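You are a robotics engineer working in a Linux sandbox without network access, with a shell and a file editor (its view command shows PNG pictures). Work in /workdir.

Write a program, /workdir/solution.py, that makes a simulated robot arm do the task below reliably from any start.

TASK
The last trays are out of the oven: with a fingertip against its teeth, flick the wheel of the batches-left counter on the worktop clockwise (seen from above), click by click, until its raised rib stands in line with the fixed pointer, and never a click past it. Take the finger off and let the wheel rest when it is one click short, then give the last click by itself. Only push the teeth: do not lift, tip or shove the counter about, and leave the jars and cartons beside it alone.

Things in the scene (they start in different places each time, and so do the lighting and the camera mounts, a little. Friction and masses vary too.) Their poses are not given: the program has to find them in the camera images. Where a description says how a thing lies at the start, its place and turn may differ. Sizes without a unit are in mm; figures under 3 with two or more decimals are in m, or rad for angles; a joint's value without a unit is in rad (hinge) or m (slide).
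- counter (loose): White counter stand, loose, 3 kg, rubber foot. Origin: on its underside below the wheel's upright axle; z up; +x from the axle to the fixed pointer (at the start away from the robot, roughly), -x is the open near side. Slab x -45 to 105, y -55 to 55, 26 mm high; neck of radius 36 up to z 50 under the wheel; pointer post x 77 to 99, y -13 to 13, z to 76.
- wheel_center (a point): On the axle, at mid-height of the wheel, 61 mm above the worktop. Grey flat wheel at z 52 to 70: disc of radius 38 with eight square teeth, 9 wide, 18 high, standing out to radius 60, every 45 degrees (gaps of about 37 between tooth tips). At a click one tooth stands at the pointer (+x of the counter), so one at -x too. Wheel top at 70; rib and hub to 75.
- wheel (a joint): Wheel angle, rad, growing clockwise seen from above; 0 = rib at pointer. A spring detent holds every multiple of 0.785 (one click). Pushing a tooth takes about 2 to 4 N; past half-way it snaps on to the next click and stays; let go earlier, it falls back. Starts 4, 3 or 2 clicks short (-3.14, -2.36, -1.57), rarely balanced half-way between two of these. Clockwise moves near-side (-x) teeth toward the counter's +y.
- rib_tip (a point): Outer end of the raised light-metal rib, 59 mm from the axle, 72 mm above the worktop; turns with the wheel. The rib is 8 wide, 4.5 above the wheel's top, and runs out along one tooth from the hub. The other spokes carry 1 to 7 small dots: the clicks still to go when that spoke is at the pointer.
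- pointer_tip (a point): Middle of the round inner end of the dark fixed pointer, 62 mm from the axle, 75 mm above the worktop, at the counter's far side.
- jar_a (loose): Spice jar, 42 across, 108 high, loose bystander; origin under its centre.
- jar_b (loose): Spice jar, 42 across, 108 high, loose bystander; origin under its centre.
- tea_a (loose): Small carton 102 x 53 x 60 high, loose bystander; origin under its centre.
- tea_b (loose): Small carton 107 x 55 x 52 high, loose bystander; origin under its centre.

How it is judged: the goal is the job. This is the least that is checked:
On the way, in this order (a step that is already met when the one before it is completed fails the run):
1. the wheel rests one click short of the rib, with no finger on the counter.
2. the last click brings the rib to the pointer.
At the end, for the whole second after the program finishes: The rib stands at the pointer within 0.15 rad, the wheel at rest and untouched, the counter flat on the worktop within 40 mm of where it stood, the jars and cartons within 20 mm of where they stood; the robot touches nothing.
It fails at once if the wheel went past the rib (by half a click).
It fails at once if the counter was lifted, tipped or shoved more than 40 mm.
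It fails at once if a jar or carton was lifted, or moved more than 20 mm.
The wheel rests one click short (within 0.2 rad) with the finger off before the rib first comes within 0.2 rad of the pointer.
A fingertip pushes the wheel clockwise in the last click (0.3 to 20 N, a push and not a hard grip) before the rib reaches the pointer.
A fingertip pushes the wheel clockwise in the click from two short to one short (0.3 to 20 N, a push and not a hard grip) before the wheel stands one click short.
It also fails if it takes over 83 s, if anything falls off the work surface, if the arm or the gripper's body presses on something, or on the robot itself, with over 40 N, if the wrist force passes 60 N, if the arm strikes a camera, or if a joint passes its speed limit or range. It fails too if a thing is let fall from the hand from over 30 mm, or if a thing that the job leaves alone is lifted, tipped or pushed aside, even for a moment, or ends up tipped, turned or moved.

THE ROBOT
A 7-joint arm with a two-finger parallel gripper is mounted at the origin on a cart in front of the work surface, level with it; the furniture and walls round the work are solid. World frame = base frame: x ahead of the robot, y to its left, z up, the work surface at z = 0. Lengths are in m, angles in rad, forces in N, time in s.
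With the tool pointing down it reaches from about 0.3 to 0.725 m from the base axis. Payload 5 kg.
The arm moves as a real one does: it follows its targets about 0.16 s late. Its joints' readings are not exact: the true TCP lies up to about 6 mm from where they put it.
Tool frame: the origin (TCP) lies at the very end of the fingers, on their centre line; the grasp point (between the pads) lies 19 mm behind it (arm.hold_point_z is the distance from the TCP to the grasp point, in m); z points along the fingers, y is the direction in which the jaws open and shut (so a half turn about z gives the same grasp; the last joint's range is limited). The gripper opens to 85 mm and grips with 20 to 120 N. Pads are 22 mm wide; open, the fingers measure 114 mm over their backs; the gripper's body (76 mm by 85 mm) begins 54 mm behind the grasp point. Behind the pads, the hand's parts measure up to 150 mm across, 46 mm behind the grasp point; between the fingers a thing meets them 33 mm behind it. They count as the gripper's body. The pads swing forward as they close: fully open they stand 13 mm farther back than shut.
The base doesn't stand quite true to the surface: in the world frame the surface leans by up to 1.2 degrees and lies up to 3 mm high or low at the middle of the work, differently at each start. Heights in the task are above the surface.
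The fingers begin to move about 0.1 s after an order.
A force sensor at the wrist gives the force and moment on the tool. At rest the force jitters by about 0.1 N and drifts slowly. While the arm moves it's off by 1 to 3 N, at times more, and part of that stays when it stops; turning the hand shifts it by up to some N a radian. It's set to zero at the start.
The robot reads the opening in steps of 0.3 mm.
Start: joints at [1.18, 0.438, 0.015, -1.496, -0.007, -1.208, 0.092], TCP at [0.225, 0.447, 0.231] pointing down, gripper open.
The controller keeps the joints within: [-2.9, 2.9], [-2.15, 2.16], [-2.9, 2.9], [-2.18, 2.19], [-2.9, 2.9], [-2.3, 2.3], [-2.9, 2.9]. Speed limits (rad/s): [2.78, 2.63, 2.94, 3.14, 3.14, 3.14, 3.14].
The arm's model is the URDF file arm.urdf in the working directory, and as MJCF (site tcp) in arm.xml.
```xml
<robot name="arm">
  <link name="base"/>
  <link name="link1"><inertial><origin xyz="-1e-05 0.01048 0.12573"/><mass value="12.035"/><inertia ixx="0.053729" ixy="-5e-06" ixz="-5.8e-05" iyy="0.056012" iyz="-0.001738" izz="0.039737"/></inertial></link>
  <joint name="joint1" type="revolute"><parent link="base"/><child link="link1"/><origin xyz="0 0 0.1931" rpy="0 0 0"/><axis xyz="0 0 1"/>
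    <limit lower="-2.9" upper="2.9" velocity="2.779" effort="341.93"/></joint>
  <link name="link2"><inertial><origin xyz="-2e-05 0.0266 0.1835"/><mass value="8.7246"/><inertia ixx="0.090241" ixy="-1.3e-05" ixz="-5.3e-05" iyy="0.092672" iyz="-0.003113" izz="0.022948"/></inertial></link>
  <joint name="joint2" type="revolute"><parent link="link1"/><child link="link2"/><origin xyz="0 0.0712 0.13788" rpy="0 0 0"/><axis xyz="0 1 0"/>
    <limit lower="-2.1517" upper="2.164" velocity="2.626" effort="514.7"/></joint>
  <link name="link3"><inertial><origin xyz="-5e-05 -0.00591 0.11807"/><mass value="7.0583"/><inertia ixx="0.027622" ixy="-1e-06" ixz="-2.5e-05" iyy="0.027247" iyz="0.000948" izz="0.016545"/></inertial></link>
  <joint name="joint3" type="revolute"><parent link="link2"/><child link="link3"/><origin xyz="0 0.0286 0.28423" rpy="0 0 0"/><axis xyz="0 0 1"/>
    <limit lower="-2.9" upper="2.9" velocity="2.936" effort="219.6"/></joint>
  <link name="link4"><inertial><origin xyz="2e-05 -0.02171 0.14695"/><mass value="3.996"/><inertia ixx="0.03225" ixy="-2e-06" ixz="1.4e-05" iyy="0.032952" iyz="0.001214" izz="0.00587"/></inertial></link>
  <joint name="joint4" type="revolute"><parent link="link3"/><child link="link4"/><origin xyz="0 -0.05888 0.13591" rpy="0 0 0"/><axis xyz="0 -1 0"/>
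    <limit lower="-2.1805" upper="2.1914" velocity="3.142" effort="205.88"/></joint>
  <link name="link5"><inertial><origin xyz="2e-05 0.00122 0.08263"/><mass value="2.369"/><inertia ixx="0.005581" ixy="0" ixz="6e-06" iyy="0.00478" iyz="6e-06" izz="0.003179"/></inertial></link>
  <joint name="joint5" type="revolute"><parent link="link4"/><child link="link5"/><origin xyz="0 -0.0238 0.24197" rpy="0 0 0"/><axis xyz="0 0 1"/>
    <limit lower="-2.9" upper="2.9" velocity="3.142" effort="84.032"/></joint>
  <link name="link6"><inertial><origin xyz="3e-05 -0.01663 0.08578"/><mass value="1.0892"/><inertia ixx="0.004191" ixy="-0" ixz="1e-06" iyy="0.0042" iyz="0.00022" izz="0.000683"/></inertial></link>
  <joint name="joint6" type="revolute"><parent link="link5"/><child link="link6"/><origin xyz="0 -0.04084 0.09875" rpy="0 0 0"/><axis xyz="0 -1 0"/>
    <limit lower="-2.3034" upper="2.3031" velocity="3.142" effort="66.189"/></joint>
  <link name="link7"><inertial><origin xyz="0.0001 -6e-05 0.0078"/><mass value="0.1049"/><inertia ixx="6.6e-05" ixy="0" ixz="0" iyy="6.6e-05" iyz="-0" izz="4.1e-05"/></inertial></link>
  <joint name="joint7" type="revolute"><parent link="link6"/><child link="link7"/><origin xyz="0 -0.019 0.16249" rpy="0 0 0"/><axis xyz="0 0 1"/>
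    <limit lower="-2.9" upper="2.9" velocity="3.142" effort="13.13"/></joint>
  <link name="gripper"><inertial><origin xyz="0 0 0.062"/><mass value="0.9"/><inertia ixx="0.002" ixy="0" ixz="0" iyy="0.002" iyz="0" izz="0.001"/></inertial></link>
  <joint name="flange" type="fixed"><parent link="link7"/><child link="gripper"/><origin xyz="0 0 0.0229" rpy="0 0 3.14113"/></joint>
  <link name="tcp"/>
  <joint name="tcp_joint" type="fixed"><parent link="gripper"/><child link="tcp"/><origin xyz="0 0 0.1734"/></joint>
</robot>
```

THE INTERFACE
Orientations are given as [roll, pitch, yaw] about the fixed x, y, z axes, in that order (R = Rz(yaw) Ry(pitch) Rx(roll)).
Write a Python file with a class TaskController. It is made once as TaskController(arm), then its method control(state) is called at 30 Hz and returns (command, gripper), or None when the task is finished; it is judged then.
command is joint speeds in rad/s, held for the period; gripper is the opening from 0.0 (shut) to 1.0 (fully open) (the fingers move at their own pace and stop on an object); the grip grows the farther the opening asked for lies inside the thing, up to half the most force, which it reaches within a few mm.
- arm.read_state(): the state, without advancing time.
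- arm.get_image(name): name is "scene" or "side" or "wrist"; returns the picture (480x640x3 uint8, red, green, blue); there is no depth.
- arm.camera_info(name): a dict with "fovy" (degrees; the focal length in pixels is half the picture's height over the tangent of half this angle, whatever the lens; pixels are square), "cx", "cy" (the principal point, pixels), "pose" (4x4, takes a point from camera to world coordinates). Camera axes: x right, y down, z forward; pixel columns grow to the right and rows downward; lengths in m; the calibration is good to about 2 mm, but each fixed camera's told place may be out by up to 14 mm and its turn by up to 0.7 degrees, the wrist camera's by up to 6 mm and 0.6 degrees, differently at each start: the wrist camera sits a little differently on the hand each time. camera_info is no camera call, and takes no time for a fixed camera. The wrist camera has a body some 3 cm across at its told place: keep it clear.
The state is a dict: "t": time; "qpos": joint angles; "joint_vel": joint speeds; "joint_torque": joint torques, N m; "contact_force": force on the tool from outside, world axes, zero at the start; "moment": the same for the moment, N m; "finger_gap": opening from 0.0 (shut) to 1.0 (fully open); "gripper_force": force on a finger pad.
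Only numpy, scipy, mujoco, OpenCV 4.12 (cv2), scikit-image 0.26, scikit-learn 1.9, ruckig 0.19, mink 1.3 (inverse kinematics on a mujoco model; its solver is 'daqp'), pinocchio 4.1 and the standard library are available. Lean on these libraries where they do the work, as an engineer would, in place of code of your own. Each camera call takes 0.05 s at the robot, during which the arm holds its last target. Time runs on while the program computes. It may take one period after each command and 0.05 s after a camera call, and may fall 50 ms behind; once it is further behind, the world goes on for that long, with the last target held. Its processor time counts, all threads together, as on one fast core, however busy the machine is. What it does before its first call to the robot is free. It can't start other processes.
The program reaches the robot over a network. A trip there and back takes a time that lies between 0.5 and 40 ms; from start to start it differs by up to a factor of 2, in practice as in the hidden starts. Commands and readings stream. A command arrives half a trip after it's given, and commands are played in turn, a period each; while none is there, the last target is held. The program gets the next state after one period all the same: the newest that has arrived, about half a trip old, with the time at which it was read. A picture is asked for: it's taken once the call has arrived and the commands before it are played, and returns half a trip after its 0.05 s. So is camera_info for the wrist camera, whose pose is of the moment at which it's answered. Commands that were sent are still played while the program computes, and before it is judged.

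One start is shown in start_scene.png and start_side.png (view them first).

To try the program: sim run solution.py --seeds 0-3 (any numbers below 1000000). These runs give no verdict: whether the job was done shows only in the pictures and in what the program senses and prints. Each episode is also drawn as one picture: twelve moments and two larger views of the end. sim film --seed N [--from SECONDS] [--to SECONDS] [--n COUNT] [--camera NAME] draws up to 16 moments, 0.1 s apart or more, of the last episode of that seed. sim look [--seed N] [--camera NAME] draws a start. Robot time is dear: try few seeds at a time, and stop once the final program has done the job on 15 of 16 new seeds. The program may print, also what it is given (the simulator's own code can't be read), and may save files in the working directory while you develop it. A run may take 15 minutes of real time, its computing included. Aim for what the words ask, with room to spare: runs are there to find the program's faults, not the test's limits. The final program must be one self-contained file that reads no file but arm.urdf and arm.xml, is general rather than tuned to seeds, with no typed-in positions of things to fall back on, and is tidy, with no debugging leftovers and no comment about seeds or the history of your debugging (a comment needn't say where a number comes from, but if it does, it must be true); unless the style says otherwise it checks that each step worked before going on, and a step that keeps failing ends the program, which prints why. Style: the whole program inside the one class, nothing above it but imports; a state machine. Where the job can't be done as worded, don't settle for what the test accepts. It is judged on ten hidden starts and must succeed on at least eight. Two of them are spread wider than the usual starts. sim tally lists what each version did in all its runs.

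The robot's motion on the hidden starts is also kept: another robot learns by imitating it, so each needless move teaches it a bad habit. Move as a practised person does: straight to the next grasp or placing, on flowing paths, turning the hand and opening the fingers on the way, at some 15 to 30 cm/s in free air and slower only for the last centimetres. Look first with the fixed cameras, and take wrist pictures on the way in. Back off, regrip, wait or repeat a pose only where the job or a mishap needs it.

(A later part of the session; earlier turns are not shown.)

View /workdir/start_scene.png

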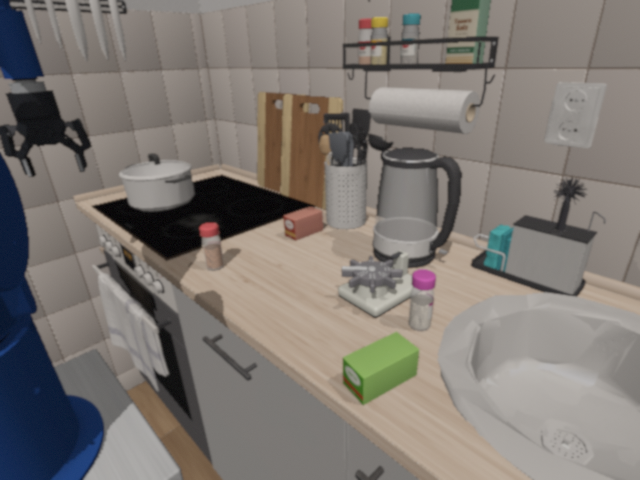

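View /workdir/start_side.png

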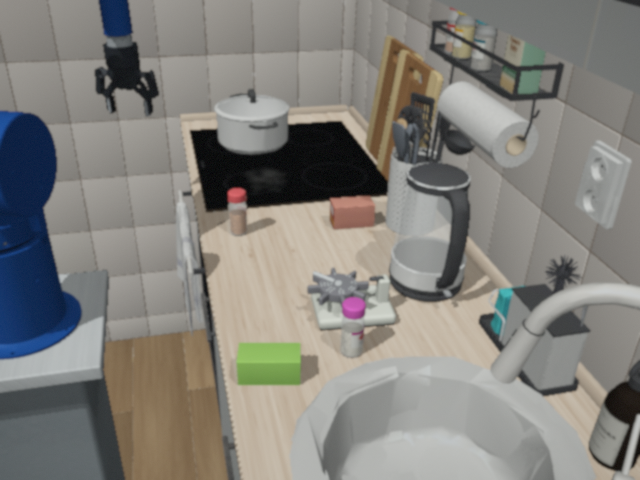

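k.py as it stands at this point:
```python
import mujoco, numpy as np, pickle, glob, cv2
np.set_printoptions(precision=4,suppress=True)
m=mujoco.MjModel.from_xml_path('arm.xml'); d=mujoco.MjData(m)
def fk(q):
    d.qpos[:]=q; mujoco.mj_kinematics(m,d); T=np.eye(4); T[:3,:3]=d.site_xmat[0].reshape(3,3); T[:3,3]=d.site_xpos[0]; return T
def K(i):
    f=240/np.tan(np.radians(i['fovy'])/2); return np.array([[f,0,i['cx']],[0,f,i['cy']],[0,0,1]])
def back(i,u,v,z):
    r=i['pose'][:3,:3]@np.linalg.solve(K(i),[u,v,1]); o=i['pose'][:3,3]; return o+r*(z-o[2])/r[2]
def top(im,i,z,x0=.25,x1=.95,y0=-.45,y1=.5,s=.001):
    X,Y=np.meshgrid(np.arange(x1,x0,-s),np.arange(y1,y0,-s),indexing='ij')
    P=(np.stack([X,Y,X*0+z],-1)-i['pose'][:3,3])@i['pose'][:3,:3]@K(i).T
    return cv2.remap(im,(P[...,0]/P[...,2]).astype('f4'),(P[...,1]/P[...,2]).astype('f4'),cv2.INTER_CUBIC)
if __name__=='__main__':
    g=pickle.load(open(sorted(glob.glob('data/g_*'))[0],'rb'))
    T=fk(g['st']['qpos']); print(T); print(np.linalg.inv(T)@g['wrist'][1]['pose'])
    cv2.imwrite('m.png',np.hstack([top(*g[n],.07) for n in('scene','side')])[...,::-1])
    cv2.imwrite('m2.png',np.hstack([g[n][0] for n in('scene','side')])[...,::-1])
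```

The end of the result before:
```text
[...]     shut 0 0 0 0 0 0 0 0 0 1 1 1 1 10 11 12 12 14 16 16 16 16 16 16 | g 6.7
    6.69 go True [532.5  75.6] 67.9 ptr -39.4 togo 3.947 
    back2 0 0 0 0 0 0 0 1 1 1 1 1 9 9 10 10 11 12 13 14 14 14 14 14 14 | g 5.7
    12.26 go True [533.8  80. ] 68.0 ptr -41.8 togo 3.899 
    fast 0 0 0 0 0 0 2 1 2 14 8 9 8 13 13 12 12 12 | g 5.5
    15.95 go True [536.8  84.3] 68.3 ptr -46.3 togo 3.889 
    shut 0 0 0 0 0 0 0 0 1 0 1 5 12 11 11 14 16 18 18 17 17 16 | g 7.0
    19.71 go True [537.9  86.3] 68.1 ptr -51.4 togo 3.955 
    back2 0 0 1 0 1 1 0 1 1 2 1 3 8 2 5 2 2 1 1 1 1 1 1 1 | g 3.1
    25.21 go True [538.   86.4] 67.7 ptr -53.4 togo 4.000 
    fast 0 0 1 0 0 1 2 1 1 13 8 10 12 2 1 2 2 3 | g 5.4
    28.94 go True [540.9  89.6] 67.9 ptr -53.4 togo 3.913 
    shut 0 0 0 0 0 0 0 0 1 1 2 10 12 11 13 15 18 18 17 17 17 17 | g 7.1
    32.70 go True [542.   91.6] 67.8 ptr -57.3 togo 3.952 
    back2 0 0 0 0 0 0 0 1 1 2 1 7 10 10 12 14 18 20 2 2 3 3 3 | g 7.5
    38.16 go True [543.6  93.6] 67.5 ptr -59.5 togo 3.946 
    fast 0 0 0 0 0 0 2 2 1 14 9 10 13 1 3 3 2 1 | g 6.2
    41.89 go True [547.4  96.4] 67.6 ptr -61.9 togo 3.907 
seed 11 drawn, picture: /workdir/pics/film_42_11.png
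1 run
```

```bash
cd /workdir; cat > mock.py <<'E'
import mujoco, numpy as np, itertools
print(mujoco.__version__)
def build(noslip,mu,solver='Newton',cone='elliptic',det='ball'):
    teeth=''.join(f'<geom type="box" size=".012 .0045 .009" pos="{.048*np.cos(a)} {.048*np.sin(a)} 0" euler="0 0 {a}" mass=".005"/>' for a in np.arange(8)*np.pi/4)
    lobes=''.join(f'<geom type="sphere" size=".007" pos="{.02*np.cos(a)} {.02*np.sin(a)} -.02" contype="2" conaffinity="2" friction="{mu}" condim="{3 if mu else 1}" mass=".001"/>' for a in (np.arange(8)+.5)*np.pi/4)
    ball=f'<body pos=".03 0 .041"><joint type="slide" axis="1 0 0" stiffness="800" springref="-.01" damping="1" armature=".01"/><geom size=".006" contype="2" conaffinity="2" friction="{mu}" condim="{3 if mu else 1}" mass=".005"/></body>' if det=='ball' else ''
    return mujoco.MjModel.from_xml_string(f'''<mujoco><compiler angle="radian"/><option timestep=".0020833" integrator="implicitfast" cone="{cone}" impratio="10" noslip_iterations="{noslip}" solver="{solver}"/>
<default><geom solref=".005 1" friction=".6"/></default><worldbody><geom type="plane" size="1 1 1"/>
<body><freejoint/><geom type="box" size=".075 .055 .013" pos=".03 0 .013" mass="3"/>
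<body pos="0 0 .061"><joint name="w" axis="0 0 -1" damping=".005" frictionloss=".005" armature="1e-4"/><geom type="cylinder" size=".038 .009" mass=".08"/>{teeth}{lobes}</body>{ball}</body>
<body pos="-.059 -.022 .075"><joint type="slide" axis="1 0 0" stiffness="8000" damping="200"/><joint name="y" type="slide" axis="0 1 0" damping="200"/><joint type="slide" axis="0 0 1" stiffness="8000" damping="200"/><geom type="box" size=".007 .011 .018" mass=".3" euler="0 0 .26" friction="1" priority="1" solimp=".95 .99 .001" solref=".004 1"/></body>
</worldbody><actuator><position joint="y" kp="8000"/></actuator></mujoco>''')
def run(m,v,det):
    d=mujoco.MjData(m); o=[]; w=m.joint('w')
    for i in range(int((.5+.02/v)/m.opt.timestep)):
        d.ctrl[0]=max(0,d.time-.5)*v
        if det=='sin': d.qfrc_applied[w.dofadr]=-.12*np.sin(8*d.qpos[w.qposadr])
        mujoco.mj_step(m,d)
        if i%16==0 and d.time>.5: o.append(d.qfrc_constraint[m.joint('y').dofadr][0])
    return ' '.join('%.0f'%abs(x) for x in o),round(float(d.qpos[w.qposadr][0]),2)
if __name__=='__main__':
  for det,mu,ns in [('sin',0,0),('sin',0,3),('ball',0,3),('ball',.1,0),('ball',.1,3),('ball',.5,0),('ball',.5,3),('ball',1,0),('ball',1,3)]:
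    print(det,mu,ns,run(build(ns,mu,det=det),.04,det))
E
python mock.py
```

```text
3.10.0
sin 0 0 ('0 0 0 0 0 0 1 1 1 2 2 2 2 3 2', 0.25)
sin 0 3 ('0 0 0 0 0 0 1 1 1 2 2 2 2 3 2', 0.25)
ball 0 3 ('0 0 0 0 0 3 3 3 3 2 2 2 2 2 0', 0.25)
ball 0.1 0 ('0 0 0 0 0 3 3 3 3 3 3 3 3 3 3', 0.25)
ball 0.1 3 ('0 0 0 0 0 3 3 3 3 3 3 3 3 3 3', 0.25)
ball 0.5 0 ('0 0 0 0 0 4 6 6 6 6 6 5 5 5 5', 0.24)
ball 0.5 3 ('0 0 0 0 0 4 6 6 6 6 5 5 5 5 5', 0.24)
ball 1 0 ('0 0 0 0 0 6 11 13 14 11 12 14 14 14 14', 0.08)
ball 1 3 ('0 0 0 0 0 7 12 14 10 12 13 13 12 12 12', 0.08)
```

```bash
cd /workdir; python - <<'E'
import mujoco,re
s=mujoco.mj_printSchema(False,False) if hasattr(mujoco,'mj_printSchema') else ''
i=s.find('body (R)'); print(s[s.find('option'):s.find('option')+1500]); print(s[i:i+2500])
E
sed -e 's/damping="200"/damping="200" frictionloss="3"/g' -e 's#<geom type="plane" size="1 1 1"/>#<geom type="plane" size="1 1 1"/><body pos=".3 0 .02"><freejoint/><geom type="box" size=".02 .02 .02"/></body>#' -e '/__main__/,$d' mock.py > mock2.py; cat >> mock2.py <<'E'
for det,mu in (('sin',0),('ball',.1),('ball',.3)):
 for ns in (0,3):
  for sol in ('Newton','CG','PGS'):
   for cone in ('elliptic','pyramidal'):
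    print(det,mu,ns,sol,cone,run(build(ns,mu,sol,cone,det),.04,det))
E
python mock2.py
```

```text
option (*)                 actuatorgroupdisable ccd_iterations 
                              ccd_tolerance cone density gravity 
                              impratio integrator iterations 
                              jacobian ls_iterations ls_tolerance 
                              magnetic noslip_iterations noslip_tolerance 
                              o_friction o_margin o_solimp o_solref 
                              sdf_initpoints sdf_iterations sleep_tolerance 
                              solver timestep tolerance viscosity 
                              wind 
      flag (?)                actuation autoreset clampctrl constraint 
                              contact damper diagexact energy 
                              equality eulerdamp filterparent 
                              frictionloss fwdinv gravity invdiscrete 
                              island limit midphase multiccd 
                              nativeccd override refsafe sensor 
                              sleep spring warmstart 
   size (*)                   memory nconmax njmax nkey nstack 
                              nuser_actuator nuser_body nuser_cam 
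                              nuser_geom nuser_jnt nuser_sensor 
                              nuser_site nuser_tendon nuserdata 
   visual (*)                 
      global (?)              azimuth bvactive cameraid elevation 
                              ellipsoidinertia fovy glow ipd 
                              linewidth offhei
body (R)            axisangle childclass euler gravcomp 
                              mocap name pos quat sleep user 
                              xyaxes zaxis 
      inertial (?)            axisangle diaginertia euler fullinertia 
                              mass pos quat xyaxes zaxis 
      joint (*)               actuatorfrclimited actuatorfrcrange 
                              actuatorgravcomp armature axis 
                              class damping frictionloss group 
                              limited margin name pos range ref 
                              solimpfriction solimplimit solreffriction 
                              solreflimit springdamper springref 
                              stiffness type user 
      freejoint (*)           align group name 
      geom (*)                axisangle class conaffinity condim 
                              contype density euler fitscale 
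                              fluidcoef fluidshape friction fromto 
                              gap group hfield margin mass material 
                              mesh name pos priority quat rgba 
                              shellinertia size solimp solmix 
                              solref type user xyaxes zaxis 
         plugin (*)           instance plugin 
            config (*)        key value 
      attach (*)              body model prefix 
      site (*)                axisangle class euler fromto group 
                              material name pos quat rgba size 
                              type user xyaxes zaxis 
      camera (*)              axisangle class euler focal focalpixel 
                              fovy ipd mode name output pos principal 
                              principalpixel projection quat 
                              resolution sensorsize target user 
                              xyaxes zaxis 
      light (*)               active ambient attenuation bulbradius 
                              castshadow class cutoff diffuse 
                              dir directional exponent intensity 
                              mode name pos range specular target 
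                              texture type 
      plugin (*)              instance plugin 
         config (*)           key value 
      composite (*)           count curve initial offset prefix 
                              quat size type vertex 
         joint (*)            armature axis damping frictionloss 
                              group kind limi
3.10.0
sin 0 0 Newton elliptic ('0 3 3 3 3 3 4 4 4 5 5 5 5 5 6', 0.24)
sin 0 0 Newton pyramidal ('0 3 3 3 3 3 4 4 4 5 5 5 5 6 6', 0.24)
sin 0 0 CG elliptic ('0 3 3 3 3 3 4 4 4 5 5 5 5 5 6', 0.24)
sin 0 0 CG pyramidal ('0 3 3 3 3 3 3 4 4 5 5 5 3 6 6', 0.24)
sin 0 0 PGS elliptic ('0 3 3 3 3 3 4 4 4 5 5 5 5 5 6', 0.24)
sin 0 0 PGS pyramidal ('0 3 3 3 3 3 4 4 4 5 5 5 5 6 6', 0.24)
sin 0 3 Newton elliptic ('0 3 3 3 3 3 4 4 4 5 5 5 5 6 6', 0.24)
sin 0 3 Newton pyramidal ('0 3 3 3 3 3 3 4 4 5 5 5 5 5 5', 0.24)
sin 0 3 CG elliptic ('0 3 3 3 3 3 4 4 4 5 5 5 5 6 6', 0.24)
sin 0 3 CG pyramidal ('0 3 3 3 3 3 3 4 3 5 5 5 5 5 5', 0.24)
sin 0 3 PGS elliptic ('0 3 3 3 3 3 4 4 4 5 5 5 5 6 6', 0.24)
sin 0 3 PGS pyramidal ('0 3 3 3 3 3 3 4 4 5 5 5 5 5 5', 0.24)
ball 0.1 0 Newton elliptic ('0 3 3 3 3 5 6 6 6 6 6 6 6 6 5', 0.24)
ball 0.1 0 Newton pyramidal ('0 3 3 3 3 5 6 6 6 6 6 6 6 6 6', 0.24)
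ball 0.1 0 CG elliptic ('0 3 3 3 3 5 6 6 6 6 6 6 6 6 5', 0.24)
ball 0.1 0 CG pyramidal ('0 3 3 3 3 6 6 6 5 6 5 5 6 6 5', 0.24)
ball 0.1 0 PGS elliptic ('0 3 3 3 3 5 6 6 6 6 6 6 6 6 5', 0.24)
ball 0.1 0 PGS pyramidal ('0 3 3 3 3 5 6 6 6 6 5 5 5 4 5', 0.24)
ball 0.1 3 Newton elliptic ('0 3 3 3 3 5 6 6 6 6 6 6 6 6 3', 0.24)
ball 0.1 3 Newton pyramidal ('0 3 3 3 3 5 6 6 6 6 5 6 6 6 5', 0.24)
ball 0.1 3 CG elliptic ('0 3 3 3 3 5 6 6 6 6 6 6 6 6 3', 0.24)
ball 0.1 3 CG pyramidal ('0 3 3 3 3 6 6 6 6 6 6 4 6 6 5', 0.24)
ball 0.1 3 PGS elliptic ('0 3 3 3 3 5 6 6 6 6 6 3 6 3 3', 0.24)
ball 0.1 3 PGS pyramidal ('0 3 3 3 3 6 6 6 6 6 6 5 5 3 5', 0.24)
ball 0.3 0 Newton elliptic ('0 3 3 3 3 5 8 8 7 7 7 7 7 7 7', 0.24)
ball 0.3 0 Newton pyramidal ('0 3 3 3 3 5 8 7 7 7 7 7 7 7 7', 0.23)
ball 0.3 0 CG elliptic ('0 3 3 3 3 5 8 8 7 7 7 7 7 7 7', 0.24)
ball 0.3 0 CG pyramidal ('0 3 3 3 3 5 8 7 7 7 7 7 4 4 7', 0.24)
ball 0.3 0 PGS elliptic ('0 3 3 3 3 5 8 8 7 7 7 7 7 7 7', 0.24)
ball 0.3 0 PGS pyramidal ('0 3 3 3 3 5 7 7 7 6 3 7 7 3 4', 0.24)
ball 0.3 3 Newton elliptic ('0 3 3 3 3 6 8 8 7 7 7 7 7 7 7', 0.24)
ball 0.3 3 Newton pyramidal ('0 3 3 3 3 5 7 7 7 7 6 7 7 3 7', 0.23)
ball 0.3 3 CG elliptic ('0 3 3 3 3 6 8 8 7 7 7 7 7 7 7', 0.24)
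ball 0.3 3 CG pyramidal ('0 3 3 3 3 5 7 7 7 7 4 3 7 7 6', 0.23)
ball 0.3 3 PGS elliptic ('0 3 3 3 3 6 8 8 7 7 7 7 7 7 7', 0.24)
ball 0.3 3 PGS pyramidal ('0 3 3 3 3 6 8 7 7 7 7 6 6 6 6', 0.24)
```

```bash
cd /workdir; cat > ev.py <<'E'
from k import *
import sys
np.set_printoptions(precision=1,suppress=True,floatmode='fixed')
for fn in sys.argv[1:]:
  g=pickle.load(open(fn,'rb')); L=g['log']; G=np.array([l['st']['gripper_force'] for l in L]); i=5
  while i<len(L):
    if G[i]>.3 and G[i-3:i].max()<=.3:
        f0=np.mean([l['st']['contact_force'] for l in L[i-3:i]],0); m0=np.mean([l['st']['moment'] for l in L[i-3:i]],0); print(fn,'---')
        for j in range(i-1,min(i+9,len(L))):
            l=L[j]; a=l['ptr']; B=np.array([[np.cos(a),np.sin(a),0],[-np.sin(a),np.cos(a),0],[0,0,1]]); M=l['st']['moment']-m0
            v=B@(fk(l['st']['qpos'])[:3,3]-fk(L[j-1]['st']['qpos'])[:3,3])*3e4
            print('%.2f'%l['st']['t'],'F',B@(l['st']['contact_force']-f0),'v',v,'g %.1f Mz %.2f'%(G[j],M[2]))
        i+=20
    i+=1
E
python ev.py data/e_0002.pkl data/e_0011.pkl
```

```text
data/e_0002.pkl ---
4.55 F [ 0.2  0.3 -0.3] v [ 5.2 67.1 18.0] g 0.0 Mz 0.02
4.58 F [-0.4 -8.8 -6.4] v [ 2.0 65.1 15.1] g 4.9 Mz -0.03
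4.62 F [ 1.7 -7.1 -5.4] v [-15.1  52.6   8.1] g 3.7 Mz -0.05
4.65 F [ 3.3 -9.0 -5.8] v [-10.0  52.0   1.1] g 4.5 Mz -0.09
4.68 F [ 3.7 -8.6 -4.3] v [-9.1 50.0 -2.3] g 4.3 Mz -0.09
4.72 F [  5.8 -10.1  -2.8] v [-8.5 40.4 -4.4] g 5.1 Mz -0.14
4.75 F [  6.4 -10.6  -1.7] v [-8.6 32.7 -4.1] g 5.4 Mz -0.13
4.78 F [  6.9 -11.3  -0.6] v [-6.0 25.3 -3.0] g 5.7 Mz -0.15
4.82 F [  7.3 -11.6   0.2] v [-3.5 16.1 -2.0] g 5.9 Mz -0.16
4.85 F [  7.4 -12.0   0.4] v [-1.6  8.8 -0.8] g 6.0 Mz -0.16
data/e_0002.pkl ---
5.52 F [-0.3 -0.3  0.1] v [ 12.0 -37.6  13.2] g 0.2 Mz 0.01
5.55 F [-2.5  1.5 -1.9] v [ 17.0 -13.8  24.2] g 1.4 Mz -0.02
5.58 F [-4.0  2.6 -2.0] v [23.3  3.6 35.9] g 1.9 Mz -0.02
5.62 F [-3.3  2.4 -2.4] v [21.7 11.5 44.4] g 2.0 Mz -0.01
5.65 F [-1.5  3.9 -3.0] v [ 8.4  5.5 57.4] g 1.7 Mz 0.00
5.68 F [ 0.0  3.4 -2.1] v [-21.1 -20.9  68.5] g 1.3 Mz 0.01
5.72 F [1.0 0.0 0.3] v [-30.2 -33.6  79.2] g 0.0 Mz -0.01
5.75 F [ 0.5  0.1 -0.1] v [-22.2 -21.2  93.1] g 0.0 Mz -0.01
5.78 F [0.0 0.2 0.6] v [ -3.3  -4.2 105.0] g 0.0 Mz -0.01
5.82 F [ 0.4  0.4 -0.3] v [ 11.4  11.6 112.6] g 0.0 Mz -0.03
data/e_0002.pkl ---
7.85 F [ 0.3 -0.4 -0.1] v [ -9.8  -9.6 -79.4] g 0.0 Mz 0.01
7.88 F [-0.1  0.0  1.3] v [ -7.3  -7.3 -59.2] g 0.6 Mz -0.01
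7.92 F [-1.1  0.5  2.8] v [ -3.0  -2.8 -36.8] g 1.3 Mz -0.00
7.95 F [-2.0  0.4  4.3] v [  0.1   0.4 -18.5] g 1.9 Mz -0.01
7.98 F [-3.0 -0.3  5.3] v [ 4.1  4.3 -3.0] g 2.4 Mz -0.04
8.02 F [-3.5 -1.0  5.8] v [ 2.0  2.2 -1.2] g 2.7 Mz -0.05
8.05 F [-3.9 -1.2  6.1] v [2.5 1.7 0.0] g 2.9 Mz -0.07
8.08 F [-4.3 -1.4  6.4] v [ 1.1  0.6 -0.8] g 3.1 Mz -0.07
8.12 F [-4.3 -1.4  6.6] v [-0.1  0.2 -1.2] g 3.1 Mz -0.07
8.15 F [-4.1 -1.4  6.7] v [ 0.0  0.3 -0.8] g 3.1 Mz -0.06
data/e_0002.pkl ---
8.58 F [-0.0 -0.2 -0.4] v [-9.9 44.1 -1.3] g 0.0 Mz -0.01
8.62 F [ 0.0 -1.4 -0.3] v [-18.2  33.9  -4.2] g 0.5 Mz -0.01
8.65 F [ 0.8 -2.2  0.5] v [-17.9  30.8  -5.5] g 0.8 Mz -0.02
8.68 F [ 0.5 -1.8  0.6] v [-14.7  30.8  -4.9] g 0.8 Mz -0.03
8.72 F [ 0.5 -1.8  0.2] v [-12.3  29.5  -3.9] g 0.8 Mz -0.02
8.75 F [ 0.6 -1.6  0.2] v [-8.6 22.8 -2.7] g 0.8 Mz -0.03
8.78 F [ 0.4 -1.8  0.4] v [-7.1 15.6 -2.0] g 0.8 Mz -0.01
8.82 F [ 1.4 -3.1  0.7] v [-4.7  6.8 -0.7] g 1.3 Mz -0.03
8.85 F [ 1.0 -3.0  0.4] v [-2.6  1.9  1.6] g 1.2 Mz -0.04
8.88 F [ 1.2 -2.8  0.1] v [-1.7 -2.3 -0.2] g 1.1 Mz -0.05
data/e_0002.pkl ---
9.48 F [-0.1 -0.2 -0.3] v [ 21.4 -64.5  12.6] g 0.0 Mz 0.01
9.52 F [-0.3  0.2 -1.0] v [ 23.4 -39.9  18.7] g 0.6 Mz -0.01
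9.55 F [-2.0  0.9 -0.9] v [ 22.2 -20.5  24.5] g 1.1 Mz -0.02
9.58 F [-3.2  0.2 -1.3] v [18.4 -2.9 27.5] g 1.5 Mz -0.05
9.62 F [-1.8  1.2 -1.0] v [18.1 10.5 33.1] g 1.0 Mz -0.01
9.65 F [0.0 0.8 0.0] v [14.7 14.8 38.4] g 0.4 Mz -0.02
9.68 F [ 1.6  1.1 -0.3] v [10.8  9.9 50.2] g 0.0 Mz -0.01
9.72 F [1.3 0.6 0.2] v [-21.8 -23.9  61.1] g 0.0 Mz -0.01
9.75 F [ 0.5 -0.2 -0.6] v [-35.1 -32.6  73.0] g 0.0 Mz -0.00
9.78 F [-0.4 -0.8 -0.5] v [-19.4 -20.7  88.8] g 0.0 Mz -0.00
data/e_0002.pkl ---
12.24 F [ 0.3  0.0 -0.1] v [ 1.2 56.5 14.2] g 0.0 Mz -0.00
12.28 F [-1.6 -5.1 -2.7] v [ 6.4 65.4 14.4] g 2.9 Mz 0.00
12.31 F [ 1.6 -9.0 -5.9] v [-9.7 40.6  9.0] g 4.4 Mz -0.06
12.34 F [ 2.3 -8.7 -4.6] v [-9.9 42.8  1.5] g 4.5 Mz -0.09
12.38 F [ 2.1 -9.5 -2.8] v [-5.6 45.4 -2.8] g 5.0 Mz -0.10
12.41 F [  3.8 -12.0   0.6] v [-8.6 39.0 -5.5] g 6.1 Mz -0.12
12.44 F [  6.0 -13.8   3.5] v [-8.3 35.4 -4.2] g 6.8 Mz -0.17
12.47 F [  6.0 -15.1   5.6] v [-8.2 32.9 -4.1] g 7.2 Mz -0.18
12.51 F [  6.5 -15.7   6.8] v [-5.1 26.9 -1.4] g 7.6 Mz -0.18
12.54 F [  6.1 -15.8   7.3] v [-4.7 19.2 -1.1] g 7.6 Mz -0.19
data/e_0002.pkl ---
13.28 F [-0.4  0.4  0.3] v [ 20.1 -38.1  19.7] g 0.1 Mz 0.00
13.31 F [-2.3  1.7 -1.5] v [ 23.3 -14.6  29.4] g 1.1 Mz -0.00
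13.34 F [-1.7  1.6 -1.2] v [27.7  3.3 39.4] g 1.1 Mz -0.01
13.38 F [-0.9  1.3 -1.0] v [24.8 11.0 46.4] g 0.8 Mz 0.01
13.41 F [ 0.3  1.6 -0.8] v [15.0  8.2 56.3] g 0.5 Mz 0.00
13.44 F [-0.2  1.7 -1.0] v [-16.2 -24.2  67.0] g 0.6 Mz -0.01
13.47 F [ 0.5  0.1 -0.0] v [-29.9 -38.8  76.9] g 0.0 Mz -0.01
13.51 F [-0.2  0.2  0.3] v [-20.5 -26.0  89.6] g 0.0 Mz 0.00
13.54 F [-0.6 -0.0 -0.0] v [ -4.3  -5.6 102.0] g 0.0 Mz -0.00
13.57 F [-0.0 -0.4 -0.3] v [  9.7  11.4 110.7] g 0.0 Mz 0.00
data/e_0002.pkl ---
15.60 F [ 0.1 -0.4  0.0] v [ -15.9  -19.4 -111.4] g 0.0 Mz -0.01
15.63 F [0.5 3.6 1.2] v [ -8.6  -8.9 -95.0] g 1.6 Mz 0.01
15.67 F [-2.9  6.0  4.6] v [ -9.7  -8.1 -80.8] g 3.0 Mz 0.05
15.70 F [-3.4  5.6  4.6] v [ -3.0  -2.6 -58.6] g 3.1 Mz 0.03
15.73 F [-3.2  5.8  5.2] v [ -0.8  -2.3 -37.5] g 3.2 Mz 0.05
15.77 F [-3.9  5.6  5.5] v [  1.6   2.8 -20.1] g 3.2 Mz 0.04
15.80 F [-4.3  4.9  5.0] v [ 3.1  2.0 -8.7] g 3.2 Mz 0.03
15.83 F [-4.8  4.2  4.9] v [ 1.2  2.2 -1.3] g 3.1 Mz 0.03
15.87 F [-5.3  4.2  5.3] v [ 0.4  0.1 -1.3] g 3.2 Mz 0.02
15.90 F [-4.5  4.7  4.1] v [ 0.6  0.5 -1.0] g 3.1 Mz 0.01
data/e_0002.pkl ---
20.52 F [-0.2 -0.5 -0.5] v [-12.7  42.9  32.2] g 0.0 Mz -0.00
20.56 F [ 1.1 -5.7 -4.5] v [-9.2 47.4 34.1] g 3.2 Mz -0.03
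20.59 F [ 0.8 -8.7 -6.7] v [-15.5  39.2  34.0] g 4.4 Mz -0.05
20.62 F [-0.4 -7.7 -6.1] v [-12.0  44.7  32.1] g 4.0 Mz -0.04
20.66 F [-0.2 -7.0 -5.2] v [-10.6  47.2  28.4] g 3.9 Mz -0.04
20.69 F [ 0.3 -6.9 -6.3] v [-9.7 42.7 25.2] g 4.0 Mz -0.04
20.73 F [ 0.2 -6.9 -5.7] v [-8.8 37.4 22.4] g 3.9 Mz -0.04
20.76 F [ 0.3 -7.0 -5.4] v [-6.9 29.8 17.1] g 3.9 Mz -0.03
20.79 F [-0.0 -6.9 -5.2] v [-6.2 21.1 11.4] g 3.9 Mz -0.02
20.82 F [-0.1 -7.8 -4.7] v [-4.2 10.7  7.2] g 4.0 Mz -0.03
data/e_0002.pkl ---
24.25 F [-0.1 -0.9 -0.4] v [-13.0  51.2   7.5] g 0.0 Mz -0.00
24.28 F [ 1.3 -2.6 -2.1] v [-6.8 93.0 14.0] g 1.3 Mz -0.01
24.32 F [ 0.9 -2.5 -1.6] v [-17.2  98.6  16.1] g 1.1 Mz -0.03
24.35 F [ 0.7 -2.1 -0.4] v [-15.5 109.3  13.0] g 0.9 Mz -0.02
24.38 F [ 0.7 -0.5  0.2] v [-10.6 107.4   4.8] g 0.7 Mz -0.01
24.42 F [0.6 0.0 0.6] v [-11.7  80.9  -5.5] g 0.6 Mz -0.01
24.45 F [0.1 1.2 0.2] v [-13.5  45.9 -12.9] g 0.1 Mz -0.02
24.48 F [-0.2  1.3  0.4] v [-15.9  14.5 -15.2] g 0.0 Mz 0.01
24.52 F [-0.2  0.7 -0.2] v [-13.6  -9.8 -14.9] g 0.0 Mz -0.01
24.55 F [ 0.3  0.6 -0.0] v [ -7.0 -13.3  -6.4] g 0.0 Mz 0.02
data/e_0002.pkl ---
24.95 F [-0.3 -0.1 -0.4] v [   2.6 -100.7  -19.0] g 0.0 Mz -0.02
24.98 F [-0.3  0.4 -0.0] v [ 16.0 -99.3 -13.7] g 0.6 Mz 0.01
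25.02 F [-0.3 -0.6 -0.4] v [ 19.8 -97.1  -4.2] g 0.1 Mz 0.00
25.05 F [-0.2 -2.1 -0.7] v [ 20.4 -85.6   9.0] g 0.0 Mz -0.01
25.08 F [ 0.4 -2.5 -0.4] v [ 23.0 -63.0  18.0] g 0.0 Mz 0.00
25.12 F [ 0.3 -2.0 -0.0] v [ 25.8 -32.3  24.7] g 0.0 Mz -0.01
25.15 F [ 0.3 -1.4 -0.4] v [23.8 -9.5 28.0] g 0.0 Mz -0.01
25.18 F [ 0.8 -0.7 -0.0] v [19.3  6.3 31.2] g 0.0 Mz -0.03
25.22 F [ 0.4 -1.3 -0.2] v [10.8 11.9 30.2] g 0.0 Mz -0.00
25.25 F [ 0.5 -1.4 -0.7] v [ 9.6 16.1 34.7] g 0.0 Mz -0.01
data/e_0002.pkl ---
29.12 F [-0.2 -0.1 -0.2] v [-8.8 34.8  8.5] g 0.0 Mz -0.01
29.15 F [-0.5 -3.5 -0.7] v [-2.1 57.3 12.0] g 1.5 Mz -0.00
29.18 F [ 0.5 -8.6 -2.4] v [-3.7 56.1 11.6] g 3.7 Mz -0.04
29.22 F [  2.1 -11.4  -2.9] v [-8.7 36.1  6.6] g 4.5 Mz -0.06
29.25 F [ -0.1 -10.5  -1.1] v [-4.0 42.7  2.3] g 4.7 Mz -0.06
29.28 F [ -0.6 -11.4  -0.8] v [-2.5 41.8 -2.6] g 5.3 Mz -0.03
29.32 F [  0.5 -12.0   0.3] v [-5.8 38.8 -5.4] g 5.9 Mz -0.07
29.35 F [  1.6 -13.3   2.5] v [-7.9 37.9 -5.2] g 6.7 Mz -0.11
29.38 F [  2.5 -13.7   3.5] v [-8.4 38.6 -3.6] g 7.0 Mz -0.11
29.42 F [  2.7 -13.8   4.1] v [-5.9 37.4 -2.4] g 7.3 Mz -0.10
data/e_0002.pkl ---
30.25 F [ 0.2 -0.1  0.1] v [ 26.8 -15.2  33.5] g 0.0 Mz 0.01
30.28 F [-1.0 -0.1 -1.1] v [26.7  6.1 40.8] g 1.1 Mz -0.03
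30.32 F [-5.3 -2.4 -5.5] v [21.7 10.9 44.8] g 3.5 Mz -0.08
30.35 F [-2.7  0.3 -2.7] v [10.8  4.7 55.8] g 1.8 Mz -0.01
30.38 F [ 1.2  0.1 -0.7] v [ -2.9 -19.5  65.7] g 0.0 Mz 0.01
30.42 F [ 1.2  0.5 -0.2] v [-17.1 -34.6  74.8] g 0.0 Mz 0.02
30.45 F [ 0.8 -0.3 -0.4] v [-16.9 -33.0  86.5] g 0.0 Mz -0.01
30.48 F [ 0.4 -0.8  0.7] v [ -6.7 -14.7  99.4] g 0.0 Mz 0.01
30.52 F [0.4 0.2 0.6] v [  4.7   6.0 109.4] g 0.0 Mz 0.00
30.55 F [0.5 0.6 0.4] v [ 13.0  19.3 110.4] g 0.0 Mz 0.00
data/e_0002.pkl ---
34.91 F [-0.4 -0.2 -0.5] v [-5.6 46.8 11.7] g 0.0 Mz -0.00
34.94 F [-0.3 -1.4 -0.2] v [ 1.0 74.8 16.9] g 0.9 Mz -0.01
34.98 F [-0.1 -1.2 -0.2] v [-4.2 67.9 16.2] g 0.8 Mz -0.01
35.01 F [-0.1 -1.1 -0.5] v [-7.6 62.8 11.4] g 0.6 Mz -0.03
35.04 F [ 1.7 -3.3 -0.7] v [-9.4 62.0  4.8] g 1.7 Mz -0.04
35.08 F [ 1.1 -0.9  0.6] v [-11.6  60.3  -1.5] g 0.8 Mz -0.03
35.11 F [ 2.0 -1.8  1.2] v [-8.2 56.5 -6.1] g 1.4 Mz -0.05
35.14 F [ 0.5 -0.4  0.6] v [-13.2  49.9  -8.4] g 0.7 Mz -0.04
35.17 F [ 1.1 -1.4  1.4] v [-12.8  39.8 -10.4] g 1.3 Mz -0.05
35.21 F [-0.1  0.9  0.1] v [-12.1  31.6 -10.7] g 0.2 Mz -0.01
data/e_0002.pkl ---
35.81 F [ 0.4 -0.1  0.3] v [  12.8 -103.7  -14.5] g 0.0 Mz -0.01
35.84 F [-0.3  0.3 -0.5] v [  16.4 -107.1   -3.4] g 0.6 Mz 0.02
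35.88 F [-0.4 -0.8 -0.2] v [ 22.9 -90.9  10.8] g 0.0 Mz 0.01
35.91 F [-0.5 -0.9 -0.4] v [ 26.6 -63.2  21.5] g 0.0 Mz 0.00
35.94 F [-0.1 -1.3 -0.5] v [ 29.2 -30.8  28.9] g 0.0 Mz 0.00
35.98 F [-0.1 -1.1  0.0] v [26.4 -6.9 30.9] g 0.0 Mz -0.00
36.01 F [ 0.2 -0.1  0.5] v [22.3  7.3 32.9] g 0.0 Mz -0.01
36.04 F [-0.5 -0.7 -0.1] v [13.4 11.2 30.4] g 0.0 Mz 0.01
36.08 F [-0.4 -0.7 -0.6] v [ 9.1 14.7 32.9] g 0.0 Mz 0.01
36.11 F [-0.7  0.8 -0.8] v [ 5.6 16.2 41.9] g 0.0 Mz -0.01
data/e_0011.pkl ---
4.59 F [0.5 0.7 0.2] v [ 9.0 77.5 18.6] g 0.1 Mz -0.00
4.62 F [ 3.3 -8.3 -5.0] v [-9.3 54.6 12.9] g 4.2 Mz -0.10
4.66 F [ 4.4 -9.1 -2.2] v [-23.4  40.8   4.3] g 4.5 Mz -0.11
4.69 F [  6.0 -10.0  -1.1] v [-14.9  46.8  -2.7] g 4.8 Mz -0.12
4.72 F [  6.5 -10.3   1.3] v [-12.1  42.6  -6.3] g 5.2 Mz -0.14
4.76 F [  5.9 -11.6   4.3] v [-12.5  25.9  -7.7] g 5.9 Mz -0.16
4.79 F [  6.8 -13.0   6.4] v [-11.8  11.8  -6.8] g 6.5 Mz -0.16
4.83 F [  6.7 -13.1   6.7] v [-9.8  4.5 -4.6] g 6.7 Mz -0.15
4.86 F [  5.9 -13.2   7.0] v [-4.8  0.3 -2.5] g 6.6 Mz -0.16
4.89 F [  6.2 -13.3   6.9] v [-1.2 -0.1 -0.5] g 6.6 Mz -0.15
data/e_0011.pkl ---
9.26 F [-0.4  0.2 -0.4] v [ 4.4 69.4 14.8] g 0.2 Mz -0.00
9.29 F [ 1.1 -6.6 -5.1] v [-3.0 59.3 11.3] g 3.9 Mz -0.05
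9.32 F [ 2.0 -6.9 -4.1] v [-13.9  40.6   5.7] g 3.8 Mz -0.11
9.36 F [ 2.8 -8.0 -3.8] v [-9.1 46.4 -1.7] g 4.2 Mz -0.10
9.39 F [ 3.2 -8.0 -2.3] v [-8.4 46.0 -6.0] g 4.4 Mz -0.11
9.43 F [ 4.4 -9.6  0.0] v [-8.3 41.0 -5.0] g 5.0 Mz -0.14
9.46 F [  5.4 -10.2   1.8] v [-11.1  36.8  -6.0] g 5.4 Mz -0.17
9.49 F [  5.5 -10.5   2.5] v [-8.6 31.4 -3.9] g 5.6 Mz -0.19
9.53 F [  6.1 -11.3   3.3] v [-6.6 24.7 -3.2] g 5.7 Mz -0.16
9.56 F [  5.9 -11.4   3.6] v [-5.0 17.8 -1.5] g 5.7 Mz -0.17
data/e_0011.pkl ---
13.85 F [ 0.1 -0.2 -0.1] v [-10.9  53.0   9.8] g 0.0 Mz -0.00
13.88 F [ 1.6  0.5 -0.6] v [-7.0 96.8 17.6] g 1.0 Mz -0.00
13.92 F [  4.9 -10.0  -6.3] v [-19.4  81.6  16.8] g 5.5 Mz -0.11
13.95 F [ 0.9 -5.3 -4.7] v [-19.6  91.3  10.9] g 3.3 Mz -0.05
13.98 F [ 2.5 -6.3 -4.1] v [-9.6 96.2 -0.2] g 4.0 Mz -0.05
14.02 F [ 3.2 -6.1 -0.5] v [-9.4 73.3 -8.6] g 4.1 Mz -0.09
14.05 F [  6.1 -10.3   3.6] v [-11.0  35.9 -12.0] g 5.4 Mz -0.14
14.08 F [  4.0 -10.3   6.5] v [-11.4   4.3 -12.1] g 5.5 Mz -0.11
14.12 F [ 2.3 -9.1  6.4] v [-6.3 -4.3 -7.1] g 4.9 Mz -0.07
14.15 F [ 2.5 -8.8  6.7] v [-0.4 -3.4 -2.6] g 4.6 Mz -0.09
data/e_0011.pkl ---
14.68 F [-0.1 -0.8  0.3] v [ 22.1 -72.0  13.9] g 0.0 Mz -0.01
14.72 F [-1.7  1.4 -1.5] v [ 26.2 -42.1  22.2] g 0.9 Mz 0.03
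14.75 F [-1.5  1.0 -1.5] v [ 28.2 -19.4  29.8] g 0.9 Mz 0.01
14.78 F [-1.1  0.9 -1.2] v [26.9  0.1 34.4] g 0.8 Mz -0.00
14.82 F [-2.4  1.7 -1.9] v [20.6  9.9 35.0] g 1.4 Mz -0.01
14.85 F [-2.9  1.8 -1.9] v [16.6 16.5 41.0] g 1.4 Mz 0.00
14.88 F [-1.4  3.3 -1.7] v [ 9.4  9.9 48.9] g 1.2 Mz 0.03
14.92 F [ 0.3  2.0 -0.1] v [-13.6 -30.2  59.0] g 0.3 Mz 0.01
14.95 F [0.6 0.2 0.1] v [-22.9 -45.4  71.4] g 0.0 Mz 0.00
14.98 F [ 0.6 -0.2 -0.4] v [-14.4 -29.1  87.1] g 0.0 Mz 0.01
data/e_0011.pkl ---
17.61 F [0.4 0.4 0.5] v [-2.6 70.7 14.6] g 0.0 Mz 0.00
17.64 F [ 1.8 -4.1 -2.4] v [-5.4 65.4 13.1] g 2.5 Mz -0.07
17.68 F [ 5.3 -9.7 -3.8] v [-15.0  37.5   7.6] g 4.8 Mz -0.11
17.71 F [ 5.5 -8.7 -2.7] v [-13.8  41.8  -0.5] g 4.2 Mz -0.12
17.74 F [ 5.4 -9.9  0.6] v [-8.6 49.0 -7.0] g 5.0 Mz -0.12
17.77 F [  5.8 -11.4   4.2] v [-9.7 35.9 -9.4] g 5.8 Mz -0.14
17.81 F [  5.9 -12.7   7.1] v [-9.5 19.9 -9.9] g 6.5 Mz -0.15
17.84 F [  6.0 -14.2   8.2] v [-9.1  6.5 -8.2] g 6.9 Mz -0.15
17.88 F [  5.3 -14.2   8.8] v [-6.2  1.6 -5.5] g 7.0 Mz -0.14
17.91 F [  4.1 -13.9   7.7] v [-4.6  0.1 -3.1] g 6.9 Mz -0.13
data/e_0011.pkl ---
22.24 F [ 0.5  0.7 -0.5] v [11.8 71.8 14.4] g 0.0 Mz -0.00
22.27 F [ 0.4 -1.4 -1.2] v [ 1.4 66.5 13.7] g 1.1 Mz 0.01
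22.31 F [ 2.5 -5.7 -3.0] v [-11.5  49.4   8.3] g 3.1 Mz -0.07
22.34 F [ 0.0 -0.9 -0.5] v [-18.7  52.2   0.3] g 1.1 Mz -0.01
22.38 F [ 2.3 -3.3 -0.1] v [-14.1  67.6  -4.3] g 1.6 Mz -0.06
22.41 F [ 0.9  0.0 -0.2] v [-22.3  61.8  -7.0] g 0.7 Mz -0.03
22.44 F [ 0.7 -0.2 -0.4] v [-20.8  51.2  -8.5] g 0.6 Mz -0.02
22.48 F [-0.2  0.5 -0.5] v [-21.6  39.1  -9.1] g 0.2 Mz 0.01
22.51 F [-0.0  0.8 -0.1] v [-18.8  25.5  -8.5] g 0.2 Mz 0.01
22.54 F [-0.1  0.8 -0.6] v [-15.5  10.9  -7.1] g 0.1 Mz 0.01
data/e_0011.pkl ---
26.91 F [0.2 0.1 0.2] v [ 7.9 86.7 19.4] g 0.0 Mz -0.00
26.94 F [ 2.3 -9.9 -6.1] v [-5.3 84.9 17.8] g 5.4 Mz -0.10
26.98 F [ 0.2 -5.8 -3.6] v [-17.2  87.6   8.5] g 3.4 Mz -0.06
27.01 F [ 2.7 -8.3 -1.0] v [-10.4  94.4  -6.0] g 5.1 Mz -0.10
27.04 F [  4.7 -10.1   4.5] v [-14.5  65.1 -13.1] g 5.3 Mz -0.12
27.07 F [ 1.0 -0.9  0.6] v [-15.6  50.7 -15.7] g 0.9 Mz -0.02
27.11 F [ 0.6 -0.5  1.0] v [-10.6  26.6 -12.4] g 0.8 Mz -0.02
27.14 F [ 1.5 -0.4  1.1] v [-7.8 11.0 -5.9] g 0.7 Mz -0.03
27.18 F [ 1.6 -0.5  0.2] v [-12.5 -10.1  -0.7] g 0.8 Mz -0.04
27.21 F [ 1.4 -1.5  0.5] v [-10.3 -12.8   0.4] g 0.9 Mz -0.04
data/e_0011.pkl ---
27.71 F [-0.3  0.2  0.1] v [ 21.7 -55.3  22.0] g 0.0 Mz 0.00
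27.74 F [-1.4  0.6 -0.8] v [ 25.0 -25.5  30.0] g 0.6 Mz 0.00
27.77 F [-3.2  1.6 -1.4] v [23.9 -1.7 36.4] g 1.4 Mz -0.03
27.81 F [-2.7  1.9 -1.4] v [20.5 14.8 38.1] g 1.4 Mz -0.02
27.84 F [-1.9  1.2 -0.9] v [17.1 15.5 40.1] g 1.1 Mz -0.01
27.88 F [-0.9  3.3 -0.8] v [13.1 18.4 46.7] g 0.6 Mz -0.00
27.91 F [0.2 1.9 0.1] v [ -3.0 -20.0  56.3] g 0.1 Mz -0.01
27.94 F [-0.8  0.6 -0.9] v [-14.8 -47.2  66.8] g 0.0 Mz -0.02
27.98 F [-1.0  0.1 -0.6] v [ -9.6 -33.5  82.6] g 0.0 Mz -0.00
28.01 F [-1.0  1.0 -0.3] v [-2.1 -4.7 98.2] g 0.0 Mz -0.02
data/e_0011.pkl ---
30.60 F [-0.1 -0.0 -0.4] v [-8.4 56.6 11.3] g 0.0 Mz 0.00
30.63 F [ 0.3 -0.8 -1.1] v [-7.0 75.7 16.0] g 1.1 Mz -0.02
30.67 F [ 4.0 -8.2 -3.9] v [-13.7  47.1  11.5] g 4.1 Mz -0.08
30.70 F [ 5.2 -9.5 -2.8] v [-15.6  38.1   2.7] g 4.6 Mz -0.09
30.73 F [ 5.3 -9.3 -0.8] v [-11.1  50.9  -5.2] g 4.7 Mz -0.10
30.77 F [  5.8 -11.2   2.9] v [-8.7 46.9 -8.5] g 5.6 Mz -0.10
30.80 F [  5.0 -13.0   6.2] v [ -9.0  25.2 -11.6] g 6.4 Mz -0.12
30.83 F [  5.5 -14.1   9.3] v [ -9.5  10.3 -10.0] g 7.0 Mz -0.13
30.87 F [  4.9 -14.2   9.0] v [-7.1  3.0 -8.0] g 7.1 Mz -0.10
30.90 F [  4.7 -13.8   8.7] v [-4.2  0.6 -4.3] g 7.0 Mz -0.10
data/e_0011.pkl ---
35.23 F [-0.1  0.9  0.4] v [21.2 70.7 19.1] g 0.0 Mz -0.01
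35.26 F [-1.4 -4.5 -2.9] v [ 7.9 53.5 15.8] g 2.7 Mz 0.00
35.29 F [ 1.1 -8.6 -4.0] v [-4.7 36.2  5.2] g 4.4 Mz -0.05
35.33 F [ 3.1 -8.4 -2.7] v [-11.1  44.5  -4.8] g 4.2 Mz -0.06
35.36 F [  4.9 -10.6   0.6] v [-11.0  51.6 -10.7] g 5.3 Mz -0.10
35.39 F [  4.0 -12.5   5.3] v [ -7.0  38.8 -11.1] g 6.4 Mz -0.11
35.42 F [  4.3 -15.0   9.1] v [-6.1 25.6 -9.8] g 7.5 Mz -0.14
35.46 F [  4.5 -15.8  11.7] v [-5.0 16.3 -7.6] g 7.5 Mz -0.12
35.49 F [ 0.5 -1.6  0.3] v [-7.5 36.7 -3.5] g 0.5 Mz -0.01
35.52 F [ 1.4 -1.0 -0.2] v [-3.6 26.3  0.6] g 0.7 Mz -0.03
data/e_0011.pkl ---
39.79 F [-0.0  0.2 -0.6] v [10.0 70.5 15.3] g 0.0 Mz 0.00
39.83 F [ 0.2  0.0 -0.4] v [ 7.6 90.6 23.7] g 1.0 Mz -0.03
39.86 F [ -0.5 -10.3  -8.3] v [-3.6 79.3 17.1] g 5.2 Mz -0.02
39.89 F [ 0.2 -7.0 -3.8] v [-10.2  97.0   7.0] g 3.8 Mz -0.02
39.92 F [ 1.9 -9.4 -0.4] v [-9.6 96.5 -7.1] g 4.9 Mz -0.06
39.96 F [  3.3 -11.0   6.7] v [-10.4  58.8 -17.3] g 6.2 Mz -0.11
39.99 F [ 0.6 -0.0  1.2] v [ -9.0  31.8 -18.6] g 1.3 Mz -0.02
40.02 F [ 1.1 -1.3  2.4] v [ -5.8  20.8 -13.8] g 1.2 Mz -0.01
40.06 F [ 0.8 -1.5  1.6] v [-7.8 10.6 -7.1] g 1.1 Mz -0.02
40.09 F [ 1.4 -1.1  0.7] v [-5.8  5.8  0.3] g 1.0 Mz -0.04
data/e_0011.pkl ---
40.62 F [ 0.0 -0.4  0.4] v [ 17.7 -47.3  25.5] g 0.0 Mz -0.00
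40.66 F [-1.1  0.4 -0.4] v [ 19.9 -14.3  30.4] g 0.5 Mz -0.01
40.69 F [-1.5  1.0 -0.4] v [21.0  7.0 31.7] g 0.8 Mz -0.00
40.73 F [-1.3  1.5 -0.6] v [17.2 12.2 29.7] g 0.8 Mz -0.01
40.76 F [-1.3  0.8 -0.8] v [14.3 10.6 25.6] g 0.8 Mz 0.01
40.79 F [-0.5  0.1 -0.9] v [11.0 13.2 29.6] g 0.6 Mz 0.01
40.83 F [ 0.1  1.6 -0.8] v [ 8.4 12.3 37.8] g 0.3 Mz 0.01
40.86 F [-0.4  1.3 -0.0] v [  0.4 -28.1  49.9] g 0.3 Mz 0.01
40.89 F [ 0.3 -0.4  0.6] v [ -3.8 -52.1  64.1] g 0.0 Mz -0.01
40.92 F [ 0.1 -0.3  0.5] v [ -2.6 -33.4  82.4] g 0.0 Mz 0.00
```

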